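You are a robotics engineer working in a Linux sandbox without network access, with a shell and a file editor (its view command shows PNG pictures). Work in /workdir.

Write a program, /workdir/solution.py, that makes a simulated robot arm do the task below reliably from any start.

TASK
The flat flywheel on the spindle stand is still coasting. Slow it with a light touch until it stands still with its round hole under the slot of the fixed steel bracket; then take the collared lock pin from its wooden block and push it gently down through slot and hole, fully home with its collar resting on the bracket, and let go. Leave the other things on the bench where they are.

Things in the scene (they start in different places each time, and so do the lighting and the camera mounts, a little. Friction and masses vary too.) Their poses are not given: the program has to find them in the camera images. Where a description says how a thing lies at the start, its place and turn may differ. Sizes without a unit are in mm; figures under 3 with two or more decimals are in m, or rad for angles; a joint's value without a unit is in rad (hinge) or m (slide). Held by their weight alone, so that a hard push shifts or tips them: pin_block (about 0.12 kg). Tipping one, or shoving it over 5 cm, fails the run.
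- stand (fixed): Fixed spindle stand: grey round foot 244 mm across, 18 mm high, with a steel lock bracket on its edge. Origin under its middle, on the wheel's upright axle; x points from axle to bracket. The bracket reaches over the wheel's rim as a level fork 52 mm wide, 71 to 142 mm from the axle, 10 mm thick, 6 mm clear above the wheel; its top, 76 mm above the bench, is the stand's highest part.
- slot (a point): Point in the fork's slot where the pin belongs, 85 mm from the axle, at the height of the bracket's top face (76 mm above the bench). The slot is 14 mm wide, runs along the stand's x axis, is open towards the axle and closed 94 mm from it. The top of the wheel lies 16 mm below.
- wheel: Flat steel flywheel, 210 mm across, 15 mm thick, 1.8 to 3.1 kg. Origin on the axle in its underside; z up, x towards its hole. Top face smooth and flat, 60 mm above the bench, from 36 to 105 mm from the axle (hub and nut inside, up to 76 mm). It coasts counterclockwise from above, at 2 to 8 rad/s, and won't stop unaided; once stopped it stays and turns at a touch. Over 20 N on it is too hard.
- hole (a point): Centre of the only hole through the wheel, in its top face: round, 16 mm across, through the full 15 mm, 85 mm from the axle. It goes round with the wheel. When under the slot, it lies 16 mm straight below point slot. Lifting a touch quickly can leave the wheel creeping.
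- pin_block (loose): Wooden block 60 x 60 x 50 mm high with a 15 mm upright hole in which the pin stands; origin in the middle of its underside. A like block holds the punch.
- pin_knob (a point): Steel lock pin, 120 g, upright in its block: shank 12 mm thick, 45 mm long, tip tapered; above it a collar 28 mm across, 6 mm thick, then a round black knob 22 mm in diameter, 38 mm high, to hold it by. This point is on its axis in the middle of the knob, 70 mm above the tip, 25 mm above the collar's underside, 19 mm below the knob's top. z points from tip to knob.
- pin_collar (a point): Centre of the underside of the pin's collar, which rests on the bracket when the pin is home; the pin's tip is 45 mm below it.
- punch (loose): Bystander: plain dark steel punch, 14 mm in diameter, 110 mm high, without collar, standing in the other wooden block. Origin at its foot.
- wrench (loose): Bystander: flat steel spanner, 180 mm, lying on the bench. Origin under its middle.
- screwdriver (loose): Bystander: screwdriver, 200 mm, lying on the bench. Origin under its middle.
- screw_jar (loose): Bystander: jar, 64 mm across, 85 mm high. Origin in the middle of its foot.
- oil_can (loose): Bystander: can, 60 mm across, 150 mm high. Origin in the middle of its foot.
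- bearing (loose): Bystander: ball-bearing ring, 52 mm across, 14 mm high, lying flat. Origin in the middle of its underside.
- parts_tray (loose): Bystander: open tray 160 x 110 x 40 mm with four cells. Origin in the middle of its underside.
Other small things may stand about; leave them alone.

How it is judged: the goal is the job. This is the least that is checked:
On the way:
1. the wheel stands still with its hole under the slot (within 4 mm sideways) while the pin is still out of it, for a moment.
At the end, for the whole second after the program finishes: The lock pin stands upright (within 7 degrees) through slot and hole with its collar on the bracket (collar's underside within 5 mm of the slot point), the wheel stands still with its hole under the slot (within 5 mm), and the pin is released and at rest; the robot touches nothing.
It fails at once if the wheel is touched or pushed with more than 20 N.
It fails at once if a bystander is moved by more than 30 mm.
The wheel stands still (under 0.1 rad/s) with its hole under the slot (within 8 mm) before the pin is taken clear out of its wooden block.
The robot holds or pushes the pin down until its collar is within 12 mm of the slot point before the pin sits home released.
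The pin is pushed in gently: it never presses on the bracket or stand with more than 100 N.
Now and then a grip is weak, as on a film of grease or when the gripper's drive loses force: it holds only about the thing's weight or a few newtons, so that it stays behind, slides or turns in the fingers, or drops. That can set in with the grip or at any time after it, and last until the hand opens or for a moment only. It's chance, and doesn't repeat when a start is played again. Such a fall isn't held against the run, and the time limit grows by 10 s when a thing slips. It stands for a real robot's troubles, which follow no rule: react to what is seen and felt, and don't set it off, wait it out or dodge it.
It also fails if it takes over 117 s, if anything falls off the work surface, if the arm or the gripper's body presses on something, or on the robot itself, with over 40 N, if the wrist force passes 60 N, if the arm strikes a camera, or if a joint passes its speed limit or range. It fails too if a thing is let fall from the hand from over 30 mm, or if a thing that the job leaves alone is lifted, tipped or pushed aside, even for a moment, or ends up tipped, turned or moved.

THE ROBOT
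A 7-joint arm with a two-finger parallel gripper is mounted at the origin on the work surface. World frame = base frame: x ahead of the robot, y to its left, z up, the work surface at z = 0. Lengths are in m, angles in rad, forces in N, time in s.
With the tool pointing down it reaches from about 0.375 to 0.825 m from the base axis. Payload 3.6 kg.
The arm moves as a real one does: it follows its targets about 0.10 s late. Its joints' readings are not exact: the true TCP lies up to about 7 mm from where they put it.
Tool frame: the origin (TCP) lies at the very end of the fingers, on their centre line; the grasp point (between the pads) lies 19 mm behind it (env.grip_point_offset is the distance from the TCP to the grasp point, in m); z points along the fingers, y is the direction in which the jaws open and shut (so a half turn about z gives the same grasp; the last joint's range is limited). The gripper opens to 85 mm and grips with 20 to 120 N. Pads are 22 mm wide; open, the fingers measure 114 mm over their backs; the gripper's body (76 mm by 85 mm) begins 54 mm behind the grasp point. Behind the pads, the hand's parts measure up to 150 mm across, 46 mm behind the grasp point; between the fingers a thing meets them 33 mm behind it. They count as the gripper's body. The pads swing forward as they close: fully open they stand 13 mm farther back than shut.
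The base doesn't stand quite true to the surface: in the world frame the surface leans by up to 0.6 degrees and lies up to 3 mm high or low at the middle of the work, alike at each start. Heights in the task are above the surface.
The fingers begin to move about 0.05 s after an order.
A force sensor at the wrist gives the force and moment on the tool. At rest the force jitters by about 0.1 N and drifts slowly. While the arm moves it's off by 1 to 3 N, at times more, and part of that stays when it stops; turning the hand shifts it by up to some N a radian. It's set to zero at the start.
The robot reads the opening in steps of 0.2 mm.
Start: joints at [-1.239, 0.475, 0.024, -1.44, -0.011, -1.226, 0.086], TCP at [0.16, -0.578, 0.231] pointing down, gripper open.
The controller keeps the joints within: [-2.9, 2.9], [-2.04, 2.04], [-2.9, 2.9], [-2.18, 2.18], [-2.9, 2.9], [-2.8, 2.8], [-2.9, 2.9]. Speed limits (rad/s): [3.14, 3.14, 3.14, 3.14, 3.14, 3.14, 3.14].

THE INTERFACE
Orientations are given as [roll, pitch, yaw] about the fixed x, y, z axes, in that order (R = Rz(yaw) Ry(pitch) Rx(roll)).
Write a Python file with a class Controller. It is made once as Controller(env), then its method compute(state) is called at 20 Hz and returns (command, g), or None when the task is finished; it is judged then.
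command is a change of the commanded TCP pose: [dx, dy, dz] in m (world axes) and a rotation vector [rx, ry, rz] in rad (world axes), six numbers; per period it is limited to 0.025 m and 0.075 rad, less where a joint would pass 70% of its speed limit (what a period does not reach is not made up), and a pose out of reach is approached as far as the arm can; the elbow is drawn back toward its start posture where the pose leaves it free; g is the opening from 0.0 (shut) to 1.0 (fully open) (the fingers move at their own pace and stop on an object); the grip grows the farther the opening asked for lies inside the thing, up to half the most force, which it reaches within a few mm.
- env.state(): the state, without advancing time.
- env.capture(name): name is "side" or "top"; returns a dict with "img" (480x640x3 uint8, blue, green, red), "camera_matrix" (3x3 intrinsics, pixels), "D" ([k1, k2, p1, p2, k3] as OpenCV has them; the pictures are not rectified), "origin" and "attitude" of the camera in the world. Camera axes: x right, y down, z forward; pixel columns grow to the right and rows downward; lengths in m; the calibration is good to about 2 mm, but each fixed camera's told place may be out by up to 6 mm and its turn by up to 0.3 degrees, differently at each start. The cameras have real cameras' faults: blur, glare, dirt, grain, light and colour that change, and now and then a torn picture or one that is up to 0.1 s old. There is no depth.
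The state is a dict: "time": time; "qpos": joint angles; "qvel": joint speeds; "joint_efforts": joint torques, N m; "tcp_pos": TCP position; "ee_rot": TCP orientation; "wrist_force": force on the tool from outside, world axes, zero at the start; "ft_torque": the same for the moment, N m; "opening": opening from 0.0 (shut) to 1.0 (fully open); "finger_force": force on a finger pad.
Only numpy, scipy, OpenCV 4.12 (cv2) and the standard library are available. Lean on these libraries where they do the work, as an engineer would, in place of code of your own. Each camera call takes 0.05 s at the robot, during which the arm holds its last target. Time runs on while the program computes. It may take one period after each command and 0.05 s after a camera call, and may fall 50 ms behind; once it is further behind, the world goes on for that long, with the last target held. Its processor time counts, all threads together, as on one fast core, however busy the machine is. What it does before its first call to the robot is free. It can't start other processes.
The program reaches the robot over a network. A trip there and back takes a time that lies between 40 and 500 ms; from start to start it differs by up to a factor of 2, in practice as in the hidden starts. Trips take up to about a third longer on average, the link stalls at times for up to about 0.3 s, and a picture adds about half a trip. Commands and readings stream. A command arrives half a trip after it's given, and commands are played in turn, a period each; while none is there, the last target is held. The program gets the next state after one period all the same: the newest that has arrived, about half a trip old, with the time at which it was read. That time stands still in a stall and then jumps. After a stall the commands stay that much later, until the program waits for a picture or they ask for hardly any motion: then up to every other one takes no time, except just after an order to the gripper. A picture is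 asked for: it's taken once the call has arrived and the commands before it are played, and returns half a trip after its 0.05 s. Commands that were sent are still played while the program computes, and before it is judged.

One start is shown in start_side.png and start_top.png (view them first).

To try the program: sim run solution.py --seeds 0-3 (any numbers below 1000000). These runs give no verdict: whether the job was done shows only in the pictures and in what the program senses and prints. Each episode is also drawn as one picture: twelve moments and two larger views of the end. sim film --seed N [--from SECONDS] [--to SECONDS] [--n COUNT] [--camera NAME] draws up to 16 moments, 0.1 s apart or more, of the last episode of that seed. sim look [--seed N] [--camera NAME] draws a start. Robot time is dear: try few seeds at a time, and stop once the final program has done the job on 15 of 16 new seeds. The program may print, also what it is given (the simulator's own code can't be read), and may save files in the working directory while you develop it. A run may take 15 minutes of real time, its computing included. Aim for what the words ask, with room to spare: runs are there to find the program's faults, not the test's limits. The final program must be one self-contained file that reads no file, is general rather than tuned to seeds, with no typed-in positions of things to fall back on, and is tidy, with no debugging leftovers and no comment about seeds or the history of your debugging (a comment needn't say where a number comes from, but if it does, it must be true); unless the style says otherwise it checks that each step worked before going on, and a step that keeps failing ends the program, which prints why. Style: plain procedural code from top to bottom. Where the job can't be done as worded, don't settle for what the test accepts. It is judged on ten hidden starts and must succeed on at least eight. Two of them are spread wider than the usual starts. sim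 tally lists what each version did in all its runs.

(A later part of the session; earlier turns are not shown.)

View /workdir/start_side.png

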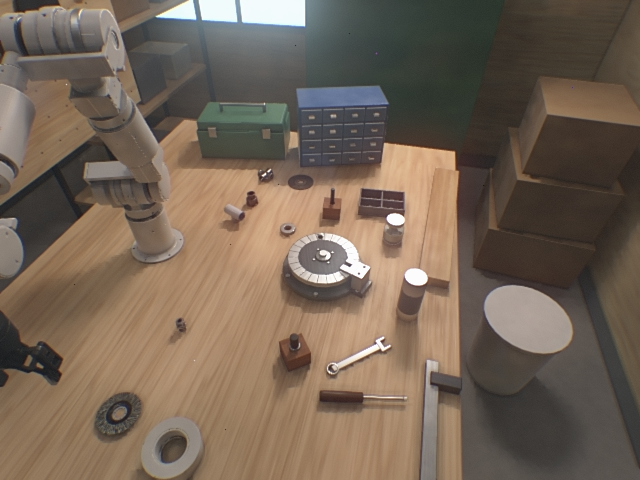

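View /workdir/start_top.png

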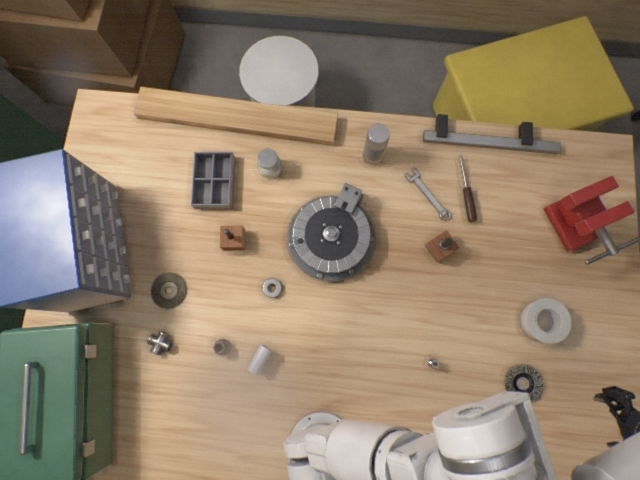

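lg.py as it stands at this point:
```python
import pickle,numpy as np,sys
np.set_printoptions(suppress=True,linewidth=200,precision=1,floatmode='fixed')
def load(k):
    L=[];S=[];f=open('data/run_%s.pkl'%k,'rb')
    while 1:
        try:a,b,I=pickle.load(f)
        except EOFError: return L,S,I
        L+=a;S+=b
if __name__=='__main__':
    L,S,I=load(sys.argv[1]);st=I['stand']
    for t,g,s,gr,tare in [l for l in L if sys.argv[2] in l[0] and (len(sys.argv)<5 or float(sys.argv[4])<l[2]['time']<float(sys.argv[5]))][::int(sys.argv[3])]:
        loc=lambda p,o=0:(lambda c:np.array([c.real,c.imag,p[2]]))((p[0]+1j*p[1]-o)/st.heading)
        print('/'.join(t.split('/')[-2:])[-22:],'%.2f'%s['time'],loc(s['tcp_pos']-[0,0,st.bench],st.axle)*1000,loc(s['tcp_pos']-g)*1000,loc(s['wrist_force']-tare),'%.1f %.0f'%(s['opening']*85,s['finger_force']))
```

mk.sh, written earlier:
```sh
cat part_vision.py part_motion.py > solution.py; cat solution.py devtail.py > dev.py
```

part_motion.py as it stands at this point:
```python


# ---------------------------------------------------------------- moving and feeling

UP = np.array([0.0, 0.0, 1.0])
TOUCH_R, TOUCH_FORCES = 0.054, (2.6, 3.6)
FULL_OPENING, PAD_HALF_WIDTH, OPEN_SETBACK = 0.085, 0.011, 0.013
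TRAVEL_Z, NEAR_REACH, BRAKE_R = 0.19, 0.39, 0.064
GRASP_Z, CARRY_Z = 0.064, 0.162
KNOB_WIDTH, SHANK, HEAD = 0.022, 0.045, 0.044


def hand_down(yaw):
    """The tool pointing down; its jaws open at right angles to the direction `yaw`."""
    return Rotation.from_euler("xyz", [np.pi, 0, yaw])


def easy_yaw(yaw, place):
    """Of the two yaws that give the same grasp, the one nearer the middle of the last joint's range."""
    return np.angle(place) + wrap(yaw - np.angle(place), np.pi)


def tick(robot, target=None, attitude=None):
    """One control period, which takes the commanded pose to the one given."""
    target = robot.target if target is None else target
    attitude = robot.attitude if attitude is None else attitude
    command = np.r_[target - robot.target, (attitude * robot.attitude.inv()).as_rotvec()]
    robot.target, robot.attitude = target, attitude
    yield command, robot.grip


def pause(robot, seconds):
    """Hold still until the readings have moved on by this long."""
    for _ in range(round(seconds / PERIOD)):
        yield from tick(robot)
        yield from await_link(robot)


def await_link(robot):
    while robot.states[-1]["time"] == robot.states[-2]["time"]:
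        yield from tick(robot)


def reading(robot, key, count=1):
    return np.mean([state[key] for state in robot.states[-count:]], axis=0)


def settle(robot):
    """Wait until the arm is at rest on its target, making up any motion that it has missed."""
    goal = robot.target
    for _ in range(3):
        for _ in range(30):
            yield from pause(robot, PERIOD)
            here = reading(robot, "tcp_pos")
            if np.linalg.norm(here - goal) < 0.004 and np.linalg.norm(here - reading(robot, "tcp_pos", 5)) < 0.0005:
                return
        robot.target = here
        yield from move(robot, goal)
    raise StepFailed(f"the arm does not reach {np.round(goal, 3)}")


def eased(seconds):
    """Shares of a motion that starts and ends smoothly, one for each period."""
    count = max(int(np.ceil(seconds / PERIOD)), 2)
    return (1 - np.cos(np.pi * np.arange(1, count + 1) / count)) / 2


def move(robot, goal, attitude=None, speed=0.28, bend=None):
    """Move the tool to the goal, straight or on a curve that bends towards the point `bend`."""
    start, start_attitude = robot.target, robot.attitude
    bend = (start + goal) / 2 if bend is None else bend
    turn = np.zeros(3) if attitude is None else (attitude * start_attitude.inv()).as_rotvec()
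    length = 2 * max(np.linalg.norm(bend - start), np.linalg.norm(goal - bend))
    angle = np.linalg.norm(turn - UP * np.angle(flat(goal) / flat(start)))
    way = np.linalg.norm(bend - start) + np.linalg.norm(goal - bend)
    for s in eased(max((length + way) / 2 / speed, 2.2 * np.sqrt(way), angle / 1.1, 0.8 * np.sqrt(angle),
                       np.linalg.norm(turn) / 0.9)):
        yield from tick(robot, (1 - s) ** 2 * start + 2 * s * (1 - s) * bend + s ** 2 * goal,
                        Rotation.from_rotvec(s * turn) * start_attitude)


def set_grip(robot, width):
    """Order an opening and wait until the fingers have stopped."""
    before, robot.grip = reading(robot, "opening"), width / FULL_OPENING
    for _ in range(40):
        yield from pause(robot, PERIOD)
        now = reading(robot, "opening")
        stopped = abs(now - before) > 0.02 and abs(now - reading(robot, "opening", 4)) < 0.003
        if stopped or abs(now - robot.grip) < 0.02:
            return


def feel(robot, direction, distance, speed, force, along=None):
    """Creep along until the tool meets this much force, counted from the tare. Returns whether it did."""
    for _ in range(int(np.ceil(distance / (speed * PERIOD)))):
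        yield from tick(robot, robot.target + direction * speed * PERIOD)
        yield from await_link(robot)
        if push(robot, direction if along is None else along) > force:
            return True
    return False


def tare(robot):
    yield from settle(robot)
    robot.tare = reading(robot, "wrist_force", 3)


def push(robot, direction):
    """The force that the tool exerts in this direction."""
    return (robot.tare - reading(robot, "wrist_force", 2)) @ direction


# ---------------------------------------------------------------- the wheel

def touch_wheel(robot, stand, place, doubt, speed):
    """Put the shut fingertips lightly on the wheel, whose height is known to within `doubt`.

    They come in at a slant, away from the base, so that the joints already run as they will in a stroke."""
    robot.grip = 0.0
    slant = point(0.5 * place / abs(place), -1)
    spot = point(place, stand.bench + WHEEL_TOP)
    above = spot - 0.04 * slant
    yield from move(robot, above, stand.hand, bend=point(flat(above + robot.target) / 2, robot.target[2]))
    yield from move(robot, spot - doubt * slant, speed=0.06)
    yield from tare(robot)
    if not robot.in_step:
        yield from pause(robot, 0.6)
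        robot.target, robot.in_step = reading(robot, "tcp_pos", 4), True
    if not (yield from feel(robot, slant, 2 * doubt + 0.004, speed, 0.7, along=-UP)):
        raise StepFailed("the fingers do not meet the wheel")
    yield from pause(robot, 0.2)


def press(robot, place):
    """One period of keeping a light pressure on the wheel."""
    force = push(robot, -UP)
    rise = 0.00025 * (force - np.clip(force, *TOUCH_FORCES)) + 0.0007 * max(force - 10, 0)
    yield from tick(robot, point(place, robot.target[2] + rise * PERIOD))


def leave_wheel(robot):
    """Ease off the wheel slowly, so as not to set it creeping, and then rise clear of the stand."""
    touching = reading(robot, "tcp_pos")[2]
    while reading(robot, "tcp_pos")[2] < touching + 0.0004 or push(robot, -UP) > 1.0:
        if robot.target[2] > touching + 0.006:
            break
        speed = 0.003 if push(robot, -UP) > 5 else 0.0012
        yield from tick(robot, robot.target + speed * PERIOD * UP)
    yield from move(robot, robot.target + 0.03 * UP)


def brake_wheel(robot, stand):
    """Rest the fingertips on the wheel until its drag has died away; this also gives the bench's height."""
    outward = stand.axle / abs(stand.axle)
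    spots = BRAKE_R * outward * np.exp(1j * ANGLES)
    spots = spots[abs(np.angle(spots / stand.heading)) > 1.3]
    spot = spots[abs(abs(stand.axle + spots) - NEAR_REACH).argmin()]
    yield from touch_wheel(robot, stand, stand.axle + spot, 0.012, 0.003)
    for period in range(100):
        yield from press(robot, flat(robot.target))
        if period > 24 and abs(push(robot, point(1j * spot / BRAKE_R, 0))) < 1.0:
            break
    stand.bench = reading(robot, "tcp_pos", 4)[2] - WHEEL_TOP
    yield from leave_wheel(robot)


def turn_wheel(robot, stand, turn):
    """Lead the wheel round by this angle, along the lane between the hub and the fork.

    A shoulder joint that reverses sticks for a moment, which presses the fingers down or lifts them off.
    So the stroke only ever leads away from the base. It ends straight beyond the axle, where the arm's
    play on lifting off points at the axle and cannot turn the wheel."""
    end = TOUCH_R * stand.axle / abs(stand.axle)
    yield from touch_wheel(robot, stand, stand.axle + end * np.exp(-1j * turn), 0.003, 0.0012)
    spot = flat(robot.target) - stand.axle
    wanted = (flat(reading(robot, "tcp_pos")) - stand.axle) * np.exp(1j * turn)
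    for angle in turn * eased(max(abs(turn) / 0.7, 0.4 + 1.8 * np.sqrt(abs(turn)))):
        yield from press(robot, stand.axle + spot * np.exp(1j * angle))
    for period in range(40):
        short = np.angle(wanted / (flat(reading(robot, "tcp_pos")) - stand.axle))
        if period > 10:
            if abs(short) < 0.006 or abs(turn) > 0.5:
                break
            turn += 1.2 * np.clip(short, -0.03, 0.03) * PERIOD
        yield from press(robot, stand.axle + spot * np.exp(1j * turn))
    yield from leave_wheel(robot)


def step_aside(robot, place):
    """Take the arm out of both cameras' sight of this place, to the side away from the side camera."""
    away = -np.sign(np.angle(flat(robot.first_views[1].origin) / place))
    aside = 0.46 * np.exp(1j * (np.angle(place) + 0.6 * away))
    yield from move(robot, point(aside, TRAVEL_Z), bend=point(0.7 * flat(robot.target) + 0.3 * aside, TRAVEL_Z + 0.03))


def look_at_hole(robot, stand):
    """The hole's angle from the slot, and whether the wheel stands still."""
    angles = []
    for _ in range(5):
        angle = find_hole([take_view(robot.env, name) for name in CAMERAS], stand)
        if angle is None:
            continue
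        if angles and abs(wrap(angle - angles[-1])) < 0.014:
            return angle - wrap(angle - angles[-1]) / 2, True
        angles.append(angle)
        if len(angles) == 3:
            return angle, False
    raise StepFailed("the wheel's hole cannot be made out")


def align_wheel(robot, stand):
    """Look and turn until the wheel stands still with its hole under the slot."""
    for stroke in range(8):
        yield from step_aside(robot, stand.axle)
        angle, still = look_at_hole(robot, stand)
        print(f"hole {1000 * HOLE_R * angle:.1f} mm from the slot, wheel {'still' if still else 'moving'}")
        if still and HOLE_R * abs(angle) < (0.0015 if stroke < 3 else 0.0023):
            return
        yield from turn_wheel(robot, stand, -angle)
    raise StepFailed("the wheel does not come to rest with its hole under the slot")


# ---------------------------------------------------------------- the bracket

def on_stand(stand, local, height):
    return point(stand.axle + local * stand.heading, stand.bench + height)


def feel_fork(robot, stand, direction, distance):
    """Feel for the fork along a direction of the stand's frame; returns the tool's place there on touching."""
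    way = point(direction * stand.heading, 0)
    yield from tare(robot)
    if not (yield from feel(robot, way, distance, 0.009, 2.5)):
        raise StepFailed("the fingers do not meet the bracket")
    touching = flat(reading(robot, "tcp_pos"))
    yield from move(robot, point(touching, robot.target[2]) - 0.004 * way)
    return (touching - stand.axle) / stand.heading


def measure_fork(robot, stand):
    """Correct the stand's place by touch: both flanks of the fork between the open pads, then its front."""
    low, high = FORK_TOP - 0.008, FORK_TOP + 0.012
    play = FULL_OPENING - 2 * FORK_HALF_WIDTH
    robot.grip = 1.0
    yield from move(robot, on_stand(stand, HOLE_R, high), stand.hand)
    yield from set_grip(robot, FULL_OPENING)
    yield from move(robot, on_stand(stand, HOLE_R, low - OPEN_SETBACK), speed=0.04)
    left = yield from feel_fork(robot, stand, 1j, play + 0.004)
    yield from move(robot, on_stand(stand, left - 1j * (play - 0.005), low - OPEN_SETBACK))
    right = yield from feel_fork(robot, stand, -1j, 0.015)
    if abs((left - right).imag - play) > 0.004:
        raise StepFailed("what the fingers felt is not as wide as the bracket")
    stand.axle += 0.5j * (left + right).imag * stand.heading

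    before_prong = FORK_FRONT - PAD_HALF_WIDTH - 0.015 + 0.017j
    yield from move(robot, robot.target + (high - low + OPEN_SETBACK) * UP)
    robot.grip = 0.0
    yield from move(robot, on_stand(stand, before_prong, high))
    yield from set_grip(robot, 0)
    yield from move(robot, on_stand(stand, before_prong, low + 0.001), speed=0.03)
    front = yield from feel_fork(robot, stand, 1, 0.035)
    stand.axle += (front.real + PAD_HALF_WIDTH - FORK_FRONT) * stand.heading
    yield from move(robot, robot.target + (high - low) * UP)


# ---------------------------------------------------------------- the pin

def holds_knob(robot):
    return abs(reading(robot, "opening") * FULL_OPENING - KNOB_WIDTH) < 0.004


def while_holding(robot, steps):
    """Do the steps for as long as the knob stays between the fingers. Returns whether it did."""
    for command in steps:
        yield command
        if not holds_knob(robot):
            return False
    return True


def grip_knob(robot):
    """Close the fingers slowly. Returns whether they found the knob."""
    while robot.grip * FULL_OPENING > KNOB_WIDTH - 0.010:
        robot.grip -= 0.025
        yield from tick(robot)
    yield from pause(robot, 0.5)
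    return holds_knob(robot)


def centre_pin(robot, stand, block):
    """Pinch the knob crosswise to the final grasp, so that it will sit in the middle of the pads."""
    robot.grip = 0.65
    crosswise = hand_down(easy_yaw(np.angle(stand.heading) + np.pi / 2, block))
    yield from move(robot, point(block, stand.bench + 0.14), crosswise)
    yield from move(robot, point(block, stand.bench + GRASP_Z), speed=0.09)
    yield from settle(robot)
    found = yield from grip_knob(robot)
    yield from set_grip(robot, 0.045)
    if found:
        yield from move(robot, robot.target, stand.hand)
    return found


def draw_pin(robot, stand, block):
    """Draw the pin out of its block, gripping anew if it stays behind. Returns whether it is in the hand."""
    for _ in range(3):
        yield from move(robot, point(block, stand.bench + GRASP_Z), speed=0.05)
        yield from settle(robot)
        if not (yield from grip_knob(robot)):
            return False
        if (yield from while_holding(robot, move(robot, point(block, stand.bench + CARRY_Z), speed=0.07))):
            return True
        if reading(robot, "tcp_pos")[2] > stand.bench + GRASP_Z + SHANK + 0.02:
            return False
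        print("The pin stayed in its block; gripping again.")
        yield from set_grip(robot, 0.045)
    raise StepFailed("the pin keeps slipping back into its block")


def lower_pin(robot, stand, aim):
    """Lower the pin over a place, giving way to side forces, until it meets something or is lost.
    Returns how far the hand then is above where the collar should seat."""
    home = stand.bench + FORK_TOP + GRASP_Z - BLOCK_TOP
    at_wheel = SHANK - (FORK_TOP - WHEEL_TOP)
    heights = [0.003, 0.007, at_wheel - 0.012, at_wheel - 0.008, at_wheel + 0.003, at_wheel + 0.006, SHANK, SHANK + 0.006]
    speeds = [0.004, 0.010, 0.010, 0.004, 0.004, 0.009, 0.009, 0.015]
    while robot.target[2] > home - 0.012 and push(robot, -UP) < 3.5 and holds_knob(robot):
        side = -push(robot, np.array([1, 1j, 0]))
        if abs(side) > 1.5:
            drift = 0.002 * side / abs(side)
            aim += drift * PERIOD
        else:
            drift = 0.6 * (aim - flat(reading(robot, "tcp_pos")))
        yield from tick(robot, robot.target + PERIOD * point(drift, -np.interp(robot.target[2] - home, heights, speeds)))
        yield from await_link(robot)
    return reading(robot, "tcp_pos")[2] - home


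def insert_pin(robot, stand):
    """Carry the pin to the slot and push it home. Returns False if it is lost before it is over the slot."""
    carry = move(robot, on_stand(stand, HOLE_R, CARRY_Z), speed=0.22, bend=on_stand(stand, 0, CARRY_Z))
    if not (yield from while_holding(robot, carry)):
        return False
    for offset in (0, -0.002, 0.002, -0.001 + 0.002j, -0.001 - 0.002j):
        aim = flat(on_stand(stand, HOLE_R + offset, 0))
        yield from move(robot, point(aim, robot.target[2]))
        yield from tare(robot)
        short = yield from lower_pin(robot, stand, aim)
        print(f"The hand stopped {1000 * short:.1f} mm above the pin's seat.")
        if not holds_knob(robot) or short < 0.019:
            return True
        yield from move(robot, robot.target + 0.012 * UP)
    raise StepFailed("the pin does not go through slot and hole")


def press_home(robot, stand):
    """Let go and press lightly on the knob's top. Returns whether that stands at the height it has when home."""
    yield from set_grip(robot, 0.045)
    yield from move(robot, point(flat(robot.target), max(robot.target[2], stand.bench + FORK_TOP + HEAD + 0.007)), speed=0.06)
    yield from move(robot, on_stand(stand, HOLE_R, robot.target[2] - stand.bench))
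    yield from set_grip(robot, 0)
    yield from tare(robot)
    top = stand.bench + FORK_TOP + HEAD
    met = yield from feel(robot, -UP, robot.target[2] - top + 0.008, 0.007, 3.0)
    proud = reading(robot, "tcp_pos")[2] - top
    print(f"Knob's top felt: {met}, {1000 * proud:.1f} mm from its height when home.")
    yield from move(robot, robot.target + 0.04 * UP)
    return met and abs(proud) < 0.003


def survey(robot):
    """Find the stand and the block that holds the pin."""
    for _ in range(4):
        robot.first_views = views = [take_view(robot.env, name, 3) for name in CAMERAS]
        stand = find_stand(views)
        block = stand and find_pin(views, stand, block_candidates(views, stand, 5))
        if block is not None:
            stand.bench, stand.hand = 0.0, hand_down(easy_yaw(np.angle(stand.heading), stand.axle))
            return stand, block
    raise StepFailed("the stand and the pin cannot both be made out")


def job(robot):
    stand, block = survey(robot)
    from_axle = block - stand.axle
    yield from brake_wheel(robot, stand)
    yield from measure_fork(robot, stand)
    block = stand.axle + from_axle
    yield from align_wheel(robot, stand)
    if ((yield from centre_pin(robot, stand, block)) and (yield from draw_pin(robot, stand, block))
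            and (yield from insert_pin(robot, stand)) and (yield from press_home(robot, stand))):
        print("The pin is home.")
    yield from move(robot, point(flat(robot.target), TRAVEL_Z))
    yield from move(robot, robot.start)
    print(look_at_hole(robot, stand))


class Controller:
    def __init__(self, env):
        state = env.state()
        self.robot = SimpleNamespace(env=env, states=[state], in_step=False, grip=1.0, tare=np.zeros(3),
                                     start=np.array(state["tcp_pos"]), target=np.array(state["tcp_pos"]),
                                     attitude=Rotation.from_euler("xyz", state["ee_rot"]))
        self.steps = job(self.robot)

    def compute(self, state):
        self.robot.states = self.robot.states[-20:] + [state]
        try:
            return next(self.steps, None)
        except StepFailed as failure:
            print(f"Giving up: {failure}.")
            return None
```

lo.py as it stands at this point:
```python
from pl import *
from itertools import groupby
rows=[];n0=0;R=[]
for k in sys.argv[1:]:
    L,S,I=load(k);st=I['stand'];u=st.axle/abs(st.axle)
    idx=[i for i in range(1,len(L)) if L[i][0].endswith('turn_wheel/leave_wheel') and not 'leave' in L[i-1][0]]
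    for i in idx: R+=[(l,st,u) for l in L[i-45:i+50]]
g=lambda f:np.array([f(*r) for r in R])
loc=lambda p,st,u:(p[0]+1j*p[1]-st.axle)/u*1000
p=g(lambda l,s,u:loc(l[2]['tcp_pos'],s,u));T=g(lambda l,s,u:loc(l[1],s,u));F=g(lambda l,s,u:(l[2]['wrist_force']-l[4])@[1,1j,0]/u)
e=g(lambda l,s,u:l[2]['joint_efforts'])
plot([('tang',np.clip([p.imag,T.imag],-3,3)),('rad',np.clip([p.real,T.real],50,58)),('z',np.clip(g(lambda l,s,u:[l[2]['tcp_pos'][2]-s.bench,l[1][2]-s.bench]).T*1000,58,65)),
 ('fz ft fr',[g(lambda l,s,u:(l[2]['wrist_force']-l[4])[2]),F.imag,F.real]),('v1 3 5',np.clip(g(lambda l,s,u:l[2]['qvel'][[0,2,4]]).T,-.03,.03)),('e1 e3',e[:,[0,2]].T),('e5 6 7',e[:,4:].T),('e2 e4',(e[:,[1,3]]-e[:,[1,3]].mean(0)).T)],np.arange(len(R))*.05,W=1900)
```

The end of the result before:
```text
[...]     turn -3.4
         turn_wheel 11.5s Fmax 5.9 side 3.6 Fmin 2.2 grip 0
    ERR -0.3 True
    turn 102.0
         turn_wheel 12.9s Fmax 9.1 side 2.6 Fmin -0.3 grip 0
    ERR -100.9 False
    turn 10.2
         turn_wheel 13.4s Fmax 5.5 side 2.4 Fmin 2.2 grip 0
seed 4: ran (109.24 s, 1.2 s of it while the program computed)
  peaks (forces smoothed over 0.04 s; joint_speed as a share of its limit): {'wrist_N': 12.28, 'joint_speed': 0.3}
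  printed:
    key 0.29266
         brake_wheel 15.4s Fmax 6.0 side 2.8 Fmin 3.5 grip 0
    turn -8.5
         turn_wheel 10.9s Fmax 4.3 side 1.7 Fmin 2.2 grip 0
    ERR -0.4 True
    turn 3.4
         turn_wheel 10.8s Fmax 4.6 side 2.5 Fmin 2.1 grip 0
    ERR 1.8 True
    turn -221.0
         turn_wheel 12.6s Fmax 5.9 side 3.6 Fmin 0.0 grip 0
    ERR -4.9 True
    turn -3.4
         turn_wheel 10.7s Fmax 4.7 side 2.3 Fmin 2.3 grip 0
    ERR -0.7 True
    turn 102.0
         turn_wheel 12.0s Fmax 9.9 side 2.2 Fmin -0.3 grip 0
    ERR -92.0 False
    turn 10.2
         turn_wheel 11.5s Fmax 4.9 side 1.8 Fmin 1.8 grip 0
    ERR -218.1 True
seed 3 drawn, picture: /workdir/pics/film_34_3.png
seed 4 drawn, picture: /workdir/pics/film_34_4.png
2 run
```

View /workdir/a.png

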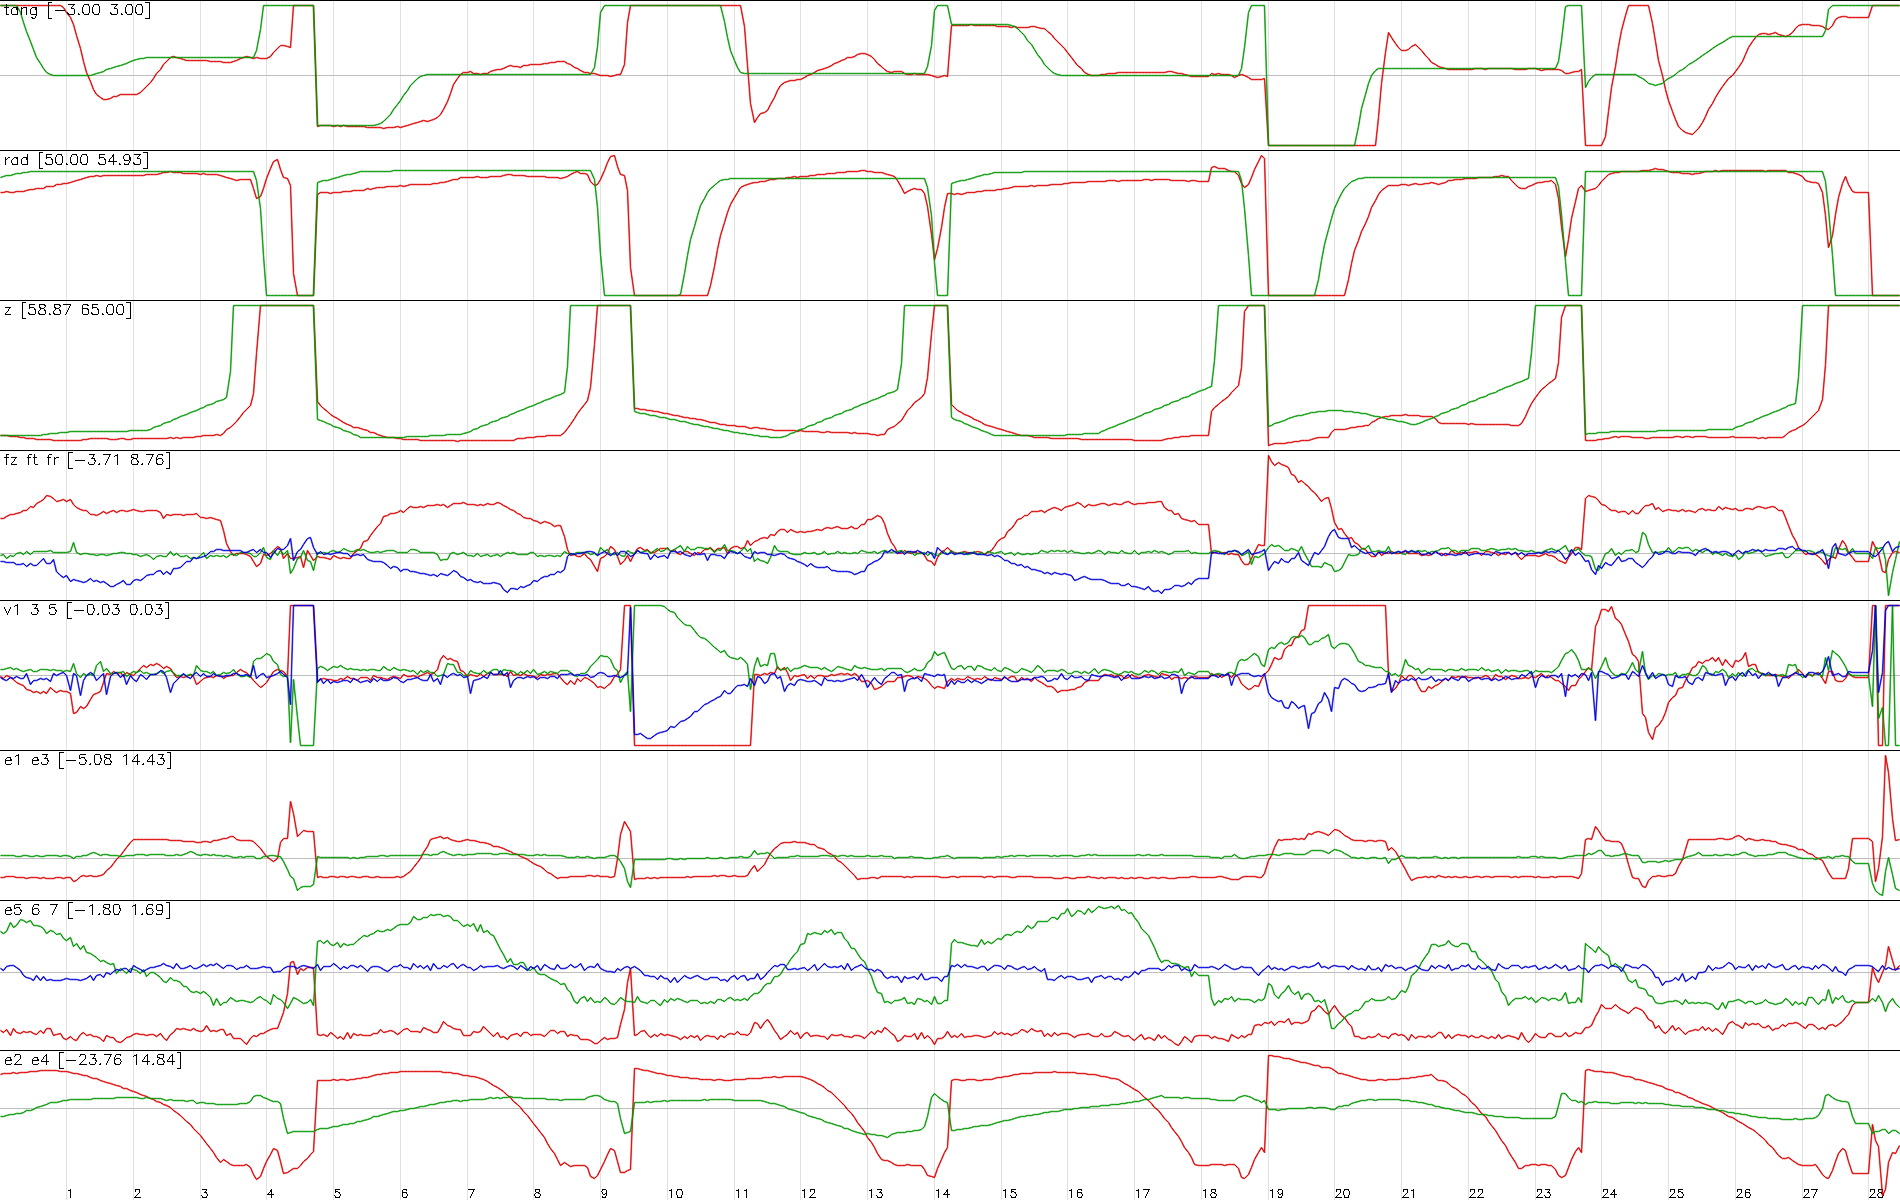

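```bash
cd /workdir; python3 - <<'E'
s=open('part_motion.py').read()
def rep(a,b,new):
    global s
    i=s.index(a);j=s.index(b,i);s=s[:i]+new+s[j:]
rep("def touch_wheel","def step_aside",'''def touch_wheel(robot, stand, place):
    """Put the shut fingertips lightly on the wheel.

    They come in at a slant, away from the base, so that the joints already run as they will in a stroke."""
    robot.grip = 0.0
    slant = point(0.5 * place / abs(place), -1)
    known = min(stand.touches, key=lambda touch: abs(flat(touch) - place), default=None)
    spot = point(place, WHEEL_TOP if known is None else known[2])
    above = spot - 0.04 * slant
    yield from move(robot, above, stand.hand, bend=point(flat(above + robot.target) / 2, robot.target[2]))
    if known is None:
        yield from move(robot, spot - 0.012 * slant, speed=0.06)
        yield from tare(robot)
        yield from pause(robot, 0.6)
        robot.target = reading(robot, "tcp_pos", 4)
        met = yield from feel(robot, slant, 0.030, 0.003, 0.8, along=-UP)
    else:
        doubt = 0.0005 + BENCH_LEAN * abs(flat(known) - place)
        yield from move(robot, spot - 0.003 * slant, speed=0.06)
        yield from tare(robot)
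        met = ((yield from feel(robot, slant, 0.003 - doubt, 0.003, 0.7, along=-UP))
               or (yield from feel(robot, slant, 0.007, 0.0012, 0.7, along=-UP)))
    if not met:
        raise StepFailed("the fingers do not meet the wheel")


def press(robot, place, forces=RESTING_FORCES):
    """One period of keeping the pressure on the wheel within a band; only a hard one is eased quickly."""
    force = push(robot, -UP)
    rise = min(0.0003 * (force - np.clip(force, *forces)), 0.0002) + 0.001 * max(force - 11, 0)
    yield from tick(robot, point(place, robot.target[2] + rise * PERIOD))


def rest_on_wheel(robot, seconds):
    """Stay in place until the fingertips have rested on the wheel for this long without a break."""
    rested = 0
    for _ in range(200):
        yield from press(robot, flat(robot.target))
        yield from await_link(robot)
        rested = rested + PERIOD if push(robot, -UP) > 1.2 else 0
        if rested >= seconds:
            return
    raise StepFailed("the fingertips do not stay on the wheel")


def leave_wheel(robot, stand):
    """Note the wheel's height here, ease off slowly so as not to set it creeping, and rise clear."""
    touching = reading(robot, "tcp_pos")
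    stand.touches.append(touching + UP * push(robot, -UP) / TIP_STIFFNESS)
    while reading(robot, "tcp_pos")[2] < touching[2] + 0.0004 or push(robot, -UP) > 1.0:
        if robot.target[2] > touching[2] + 0.006:
            break
        speed = 0.003 if push(robot, -UP) > 5 else 0.0012
        yield from tick(robot, robot.target + speed * PERIOD * UP)
    yield from move(robot, robot.target + 0.03 * UP)


def brake_wheel(robot, stand):
    """Rest the fingertips on the wheel until its drag has died away; this also gives the bench's height."""
    spots = BRAKE_R * stand.heading * np.exp(1j * ANGLES[abs(wrap(ANGLES)) > 1.3])
    spot = spots[abs(abs(stand.axle + spots) - NEAR_REACH).argmin()]
    yield from touch_wheel(robot, stand, stand.axle + spot)
    yield from rest_on_wheel(robot, 1.0)
    for _ in range(10):
        drag = push(robot, point(-1j * spot / BRAKE_R, 0))
        yield from rest_on_wheel(robot, 0.5)
        if drag < 0.6:
            break
    yield from leave_wheel(robot, stand)
    stand.bench = stand.touches[-1][2] - WHEEL_TOP


def turn_wheel(robot, stand, turn):
    """Lead the wheel round by this angle, along the lane between the hub and the fork.

    A shoulder joint that reverses sticks for a moment, which presses the fingers down or lifts them off.
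    So the stroke only ever leads away from the base. It ends straight beyond the axle, where the arm's
    play on lifting off points at the axle and cannot turn the wheel."""
    end = TOUCH_R * stand.axle / abs(stand.axle)
    yield from touch_wheel(robot, stand, stand.axle + end * np.exp(-1j * turn))
    yield from rest_on_wheel(robot, 0.15)
    spot = flat(robot.target) - stand.axle
    forces = LEADING_FORCES if abs(turn) > 0.4 else RESTING_FORCES
    for angle in turn * eased(max(abs(turn) / 0.7, 0.4 + 2.2 * np.sqrt(abs(turn)))):
        yield from press(robot, stand.axle + spot * np.exp(1j * angle), forces)
    yield from rest_on_wheel(robot, 0.8)
    for _ in range(20):
        swing = flat(reading(robot, "tcp_pos") - reading(robot, "tcp_pos", 7))
        if abs((swing * TOUCH_R / end).imag) < 0.0001:
            break
        yield from rest_on_wheel(robot, PERIOD)
    yield from leave_wheel(robot, stand)


''')
s=s.replace("TOUCH_R, TOUCH_FORCES = 0.054, (2.6, 3.6)","TOUCH_R, RESTING_FORCES, LEADING_FORCES = 0.054, (2.6, 3.6), (3.8, 4.6)\nBENCH_LEAN, TIP_STIFFNESS = 0.0105, 7000")
s=s.replace("            return stand, block","            stand.touches = []\n            return stand, block")
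s=s.replace("(0.0015 if stroke < 3 else 0.0023)","(0.0019 if stroke < 3 else 0.0025)")
open('part_motion.py','w').write(s)
E
sh mk.sh; time sim run dev.py --seeds 5-10 | grep -v -e '\] move' -e drawn
```

```text
seed 5: ran (105.97 s, 1.3 s of it while the program computed)
  peaks (forces smoothed over 0.04 s; joint_speed as a share of its limit): {'wrist_N': 19.19, 'joint_speed': 0.44}
  printed:
    key 0.28113
      [17.0] brake_wheel   -2.7
         brake_wheel 17.0s Fmax 6.8 side 3.8 Fmin 1.2 grip 0
      [29.4] measure_fork  (-0.5-5.7j) 
    hole 179.9 mm from the slot, wheel still
         turn_wheel 13.1s Fmax 6.2 side 4.3 Fmin 0.8 grip 0
    hole -14.8 mm from the slot, wheel still
         turn_wheel 11.1s Fmax 7.1 side 2.3 Fmin 1.0 grip 0
    hole -5.9 mm from the slot, wheel still
         turn_wheel 10.5s Fmax 5.9 side 3.8 Fmin 0.9 grip 0
    hole 1.9 mm from the slot, wheel still
      [70.4] align_wheel   
      [79.4] centre_pin True  
      [82.3] draw_pin True  
         lower_pin 10.2s Fmax 3.4 side 0.9 Fmin 9.0 grip 59
    The hand stopped -1.9 mm above the pin's seat.
      [95.2] insert_pin True  
    Knob's top felt: True, -1.5 mm from its height when home.
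      [99.3] press_home True  
    The pin is home.
    (np.float64(0.0), True)
seed 6: ran (85.6 s, 1.44 s of it while the program computed)
  peaks (forces smoothed over 0.04 s; joint_speed as a share of its limit): {'wrist_N': 14.33, 'joint_speed': 0.53}
  printed:
    key 0.27276
      [15.6] brake_wheel   -2.2
         brake_wheel 15.6s Fmax 5.3 side 3.2 Fmin 1.2 grip 0
      [26.8] measure_fork  (-3-7.1j) 
    hole 72.0 mm from the slot, wheel still
         turn_wheel 11.8s Fmax 6.0 side 3.5 Fmin 0.9 grip 0
    hole -10.6 mm from the slot, wheel still
         turn_wheel 9.3s Fmax 5.0 side 2.6 Fmin 1.2 grip 0
    hole 1.5 mm from the slot, wheel still
      [52.1] align_wheel   
      [60.6] centre_pin True  
      [63.4] draw_pin True  
         lower_pin 10.0s Fmax 3.4 side 0.8 Fmin 9.0 grip 59
    The hand stopped -1.4 mm above the pin's seat.
      [76.1] insert_pin True  
    Knob's top felt: True, -1.4 mm from its height when home.
      [79.8] press_home True  
    The pin is home.
    (np.float64(0.006544984694978773), True)
seed 7: ran (103.42 s, 1.22 s of it while the program computed)
  peaks (forces smoothed over 0.04 s; joint_speed as a share of its limit): {'wrist_N': 17.82, 'joint_speed': 0.7}
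  printed:
    key 0.26342
      [17.7] brake_wheel   -2.2
         brake_wheel 17.7s Fmax 6.4 side 3.1 Fmin 1.4 grip 0
      [29.4] measure_fork  (-0.4-5.2j) 
    hole 240.0 mm from the slot, wheel still
         turn_wheel 12.8s Fmax 9.6 side 6.1 Fmin 0.9 grip 0
    hole -10.8 mm from the slot, wheel still
         turn_wheel 10.7s Fmax 5.5 side 2.4 Fmin 0.8 grip 0
    hole 4.1 mm from the slot, wheel still
         turn_wheel 9.4s Fmax 6.2 side 4.1 Fmin 0.9 grip 0
    hole -0.4 mm from the slot, wheel still
      [68.0] align_wheel   
      [77.5] centre_pin True  
      [80.3] draw_pin True  
         lower_pin 9.6s Fmax 4.0 side 0.7 Fmin 9.0 grip 59
    The hand stopped 0.2 mm above the pin's seat.
      [93.1] insert_pin True  
    Knob's top felt: True, -1.4 mm from its height when home.
      [97.0] press_home True  
    The pin is home.
    (np.float64(-0.0043633231299864406), True)
seed 8: ran (86.93 s, 1.32 s of it while the program computed)
  peaks (forces smoothed over 0.04 s; joint_speed as a share of its limit): {'wrist_N': 15.31, 'joint_speed': 0.39}
  printed:
    key 0.27758
      [15.9] brake_wheel   -2.5
         brake_wheel 15.9s Fmax 7.1 side 4.7 Fmin 1.2 grip 0
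      [28.4] measure_fork  (-3+0j) 
    hole -130.6 mm from the slot, wheel still
         turn_wheel 12.8s Fmax 10.2 side 3.4 Fmin 1.0 grip 0
    hole 9.3 mm from the slot, wheel still
         turn_wheel 9.5s Fmax 6.2 side 3.3 Fmin 1.1 grip 0
    hole -1.1 mm from the slot, wheel still
      [55.0] align_wheel   
      [63.2] centre_pin True  
      [66.1] draw_pin True  
         lower_pin 8.5s Fmax 3.8 side 0.6 Fmin 9.0 grip 61
    The hand stopped 5.0 mm above the pin's seat.
      [77.0] insert_pin True  
    Knob's top felt: True, -1.3 mm from its height when home.
      [80.7] press_home True  
    The pin is home.
    (np.float64(-0.013089969389957545), True)
seed 9: ran (85.61 s, 0.99 s of it while the program computed)
  peaks (forces smoothed over 0.04 s; joint_speed as a share of its limit): {'wrist_N': 15.4, 'joint_speed': 0.39}
  printed:
    key 0.29193
      [15.1] brake_wheel   -2.1
         brake_wheel 15.1s Fmax 6.2 side 2.6 Fmin 1.1 grip 0
      [25.9] measure_fork  (-2.5-6.7j) 
    hole -148.0 mm from the slot, wheel still
         turn_wheel 12.7s Fmax 10.3 side 3.5 Fmin 0.9 grip 0
    hole 9.6 mm from the slot, wheel still
         turn_wheel 9.0s Fmax 5.7 side 3.0 Fmin 0.9 grip 0
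    hole -1.3 mm from the slot, wheel still
      [51.8] align_wheel   
      [60.5] centre_pin True  
      [63.4] draw_pin True  
         lower_pin 9.9s Fmax 3.6 side 0.7 Fmin 9.0 grip 59
    The hand stopped -1.1 mm above the pin's seat.
      [75.9] insert_pin True  
    Knob's top felt: True, -1.5 mm from its height when home.
      [79.7] press_home True  
    The pin is home.
    (np.float64(-0.015271630954949877), True)
seed 10: ran (103.27 s, 1.18 s of it while the program computed)
  peaks (forces smoothed over 0.04 s; joint_speed as a share of its limit): {'wrist_N': 15.51, 'joint_speed': 0.4}
  printed:
    key 0.27355
      [15.9] brake_wheel   -3.0
         brake_wheel 15.9s Fmax 5.8 side 2.8 Fmin 1.5 grip 0
      [27.7] measure_fork  (-0.8-8.6j) 
    hole 254.1 mm from the slot, wheel still
         turn_wheel 13.0s Fmax 9.0 side 6.0 Fmin 0.9 grip 0
    hole -6.7 mm from the slot, wheel still
         turn_wheel 10.7s Fmax 6.3 side 2.2 Fmin 1.1 grip 0
    hole 6.3 mm from the slot, wheel still
         turn_wheel 10.6s Fmax 6.6 side 2.8 Fmin 0.8 grip 0
    hole 0.0 mm from the slot, wheel still
      [68.7] align_wheel   
      [77.3] centre_pin True  
      [80.2] draw_pin True  
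         lower_pin 10.2s Fmax 3.9 side 0.8 Fmin 9.0 grip 59
    The hand stopped -2.0 mm above the pin's seat.
      [93.5] insert_pin True  
    Knob's top felt: True, -1.3 mm from its height when home.
      [97.4] press_home True  
    The pin is home.
    (np.float64(-0.008726646259971105), True)
6 run

real	9m39.708s
user	0m0.062s
sys	0m0.006s
```

```bash
cd /workdir; sed -i 's/for i in idx: R+=\[(l,st,u) for l in L\[i-45:i+50\]\]/for i in idx[1:]: R+=[(l,st,u) for l in L[i-65:i+45]]/; s/p.imag,T.imag\],-3,3/p.imag,T.imag],-10,4/' lo.py; python3 lo.py 0.28113 0.26342 0.27355; python3 lg.py 0.27758 _pin 3 62 69;  python3 - <<'E'
from lg import *
L,S,I=load('0.26342');v=np.array([l[2]['qvel'] for l in L]);i=abs(v).max(1).argmax();print(L[i][0],L[i][2]['time'],v[i-3:i+3])
E
```

View /workdir/a.png

```text
centre_pin/move 62.05 [ 33.8 250.1  64.0] [-0.1  0.1 -0.0] [-3.5 -0.3 -0.2] 45.0 0
centre_pin/move 62.20 [ 33.9 250.1  64.0] [-0.1  0.1 -0.0] [-1.9 -0.3 -0.2] 45.0 0
centre_pin/move 62.35 [ 33.8 250.1  64.0] [-0.1  0.0 -0.0] [-2.5  0.3 -0.5] 45.0 0
centre_pin/move 62.50 [ 33.8 250.1  64.0] [-0.1  0.0 -0.0] [-2.4 -1.1 -0.1] 45.0 0
centre_pin/move 62.65 [ 33.8 250.0  64.0] [-0.1 -0.0  0.0] [-0.8 -0.8 -0.6] 45.0 0
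centre_pin/move 62.80 [ 33.8 250.0  64.0] [-0.1 -0.0  0.0] [-1.6 -1.0 -0.6] 45.0 0
centre_pin/move 62.95 [ 33.8 250.0  64.1] [-0.1 -0.1  0.1] [-0.9 -0.5 -0.1] 45.0 0
centre_pin/move 63.10 [ 33.8 250.0  64.1] [-0.1 -0.1  0.1] [-0.1 -0.5  0.2] 45.0 0
draw_pin/move 63.25 [ 33.8 249.9  64.1] [-0.1 -0.1  0.1] [-0.2 -0.2 -0.4] 45.0 0
draw_pin/grip_knob 63.39 [ 33.9 249.9  64.1] [-0.1 -0.1  0.1] [-0.2 -0.1 -0.1] 45.0 0
draw_pin/grip_knob 63.55 [ 33.3 249.6  64.1] [-0.6 -0.4  0.1] [ 0.0 -0.3 -0.2] 45.0 0
draw_pin/grip_knob 63.70 [ 32.0 249.5  64.4] [-1.9 -0.5  0.4] [ 0.2 -0.4 -0.3] 42.4 0
draw_pin/grip_knob 63.85 [ 33.3 249.8  65.2] [-0.6 -0.2  1.2] [-0.1 -0.2 -0.0] 36.0 0
draw_pin/grip_knob 64.00 [ 33.7 250.0  64.6] [-0.3 -0.0  0.6] [-0.1 -0.3 -0.2] 29.6 0
draw_pin/grip_knob 64.15 [ 33.8 250.1  64.2] [-0.1  0.0  0.2] [-0.1  0.1  0.2] 23.3 0
grip_knob/pause 64.29 [ 34.3 250.0  64.4] [ 0.4 -0.0  0.4] [-0.7 -0.2  4.2] 20.3 59
grip_knob/pause 64.45 [ 34.3 250.0  64.4] [ 0.4 -0.1  0.4] [-1.5 -0.2  6.5] 20.3 59
grip_knob/pause 64.60 [ 34.5 250.0  64.4] [ 0.5 -0.1  0.4] [-1.4 -0.3  6.0] 20.3 59
while_holding/move 64.75 [ 34.6 250.0  64.4] [ 0.6 -0.1 -0.9] [-1.4 -0.3  6.3] 20.3 59
while_holding/move 64.90 [ 34.6 250.0  64.4] [ 0.6 -0.1 -7.1] [-1.0 -0.4  5.9] 20.3 59
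while_holding/move 65.04 [ 34.3 250.1  64.5] [  0.3   0.1 -18.0] [-0.1  0.0 -1.1] 21.1 23
while_holding/move 65.20 [ 32.8 250.2  67.4] [ -1.2   0.2 -29.4] [-0.9  0.1 -1.5] 21.5 9
while_holding/move 65.35 [ 33.2 250.1  78.1] [ -0.8   0.1 -34.9] [ 0.1 -0.2 -2.2] 19.9 60
while_holding/move 65.50 [ 33.6 250.1  92.7] [ -0.3   0.0 -36.5] [-0.0 -0.3 -1.6] 19.9 60
while_holding/move 65.65 [ 33.8 250.1 109.0] [ -0.1   0.0 -34.5] [ 0.2 -0.4 -0.8] 19.9 60
while_holding/move 65.80 [ 33.9 250.1 125.5] [ -0.1   0.0 -29.0] [ 0.0  0.1 -1.7] 19.9 60
while_holding/move 65.95 [ 33.9 250.1 140.4] [ -0.0   0.0 -20.4] [-0.0 -0.6 -1.0] 19.9 60
while_holding/move 66.10 [ 33.9 250.1 152.2] [ 0.1  0.9 -9.8] [-0.3 -0.2 -1.4] 19.9 60
while_holding/move 66.25 [ 33.9 250.1 159.5] [ 1.6 12.7 -2.5] [ 0.3 -0.5 -1.2] 19.9 60
while_holding/move 66.40 [ 33.8 249.7 161.8] [ 4.4 36.9 -0.2] [ 0.2  0.1 -1.3] 19.9 60
while_holding/move 66.55 [ 32.9 242.1 162.6] [ 6.6 62.9  0.6] [ 0.1  0.9 -1.2] 19.9 60
while_holding/move 66.70 [ 30.7 220.2 164.0] [ 6.3 79.5  2.0] [ 0.4  1.4 -1.5] 19.9 60
while_holding/move 66.84 [ 27.9 190.4 164.3] [ 2.9 88.3  2.3] [ 0.4  0.6 -1.9] 19.9 60
while_holding/move 67.00 [ 25.5 150.8 164.4] [-3.3 83.1  2.4] [-0.2  0.4 -1.5] 19.9 60
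while_holding/move 67.15 [ 25.3 111.9 164.5] [-10.7  71.9   2.5] [ 0.1 -0.5 -1.6] 19.9 60
while_holding/move 67.30 [ 27.7  75.1 164.5] [-18.5  54.7   2.5] [ 0.2  0.2 -1.3] 19.9 60
while_holding/move 67.45 [ 31.5  41.9 164.7] [-26.3  33.4   2.7] [-1.0 -1.5 -1.2] 19.9 60
while_holding/move 67.59 [ 40.4  21.6 164.7] [-28.8  19.1   2.7] [-0.4 -1.1 -1.6] 19.9 60
while_holding/move 67.75 [ 52.4   7.2 164.6] [-26.0   6.8   2.6] [ 0.3 -0.7 -0.9] 19.9 60
while_holding/move 67.90 [ 65.0   1.5 163.5] [-18.9   1.5   1.5] [-0.0 -0.3 -1.5] 19.9 60
insert_pin/move 68.05 [ 75.6  -0.1 162.6] [-9.4 -0.1  0.6] [ 0.1  0.1 -1.3] 19.9 60
settle/pause 68.20 [ 82.1  -0.7 162.1] [-2.9 -0.7  0.1] [-0.1 -0.2 -1.6] 19.9 60
settle/pause 68.35 [ 84.4  -0.5 162.0] [-0.6 -0.5  0.0] [-0.2 -0.2 -1.4] 19.9 60
insert_pin/lower_pin 68.50 [ 84.9  -0.0 162.0] [-0.1 -0.0  0.7] [-0.1 -0.0  0.1] 19.9 60
insert_pin/lower_pin 68.65 [ 85.3   0.5 161.9] [0.3 0.5 2.9] [-0.2 -0.1  0.1] 19.9 60
insert_pin/lower_pin 68.80 [ 85.7   0.9 161.9] [0.8 1.0 5.1] [-0.3 -0.0  0.2] 19.9 60
insert_pin/lower_pin 68.94 [ 86.9   0.3 161.2] [2.1 0.5 6.7] [ 0.1 -0.2  0.4] 19.9 60
brake_wheel/touch_wheel/move 4.825 [[ 1.9  0.0 -0.7 -0.2  0.0  0.2  0.4]
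 [ 2.1  0.1 -1.0 -0.1  0.1  0.2  0.4]
 [ 2.1  0.2 -1.2 -0.0  0.0  0.2  0.4]
 [ 2.2  0.2 -1.2 -0.0  0.1  0.3  0.4]
 [ 2.0  0.3 -1.0 -0.0  0.1  0.3  0.4]
 [ 1.8  0.3 -0.8  0.0  0.1  0.3  0.3]]
```

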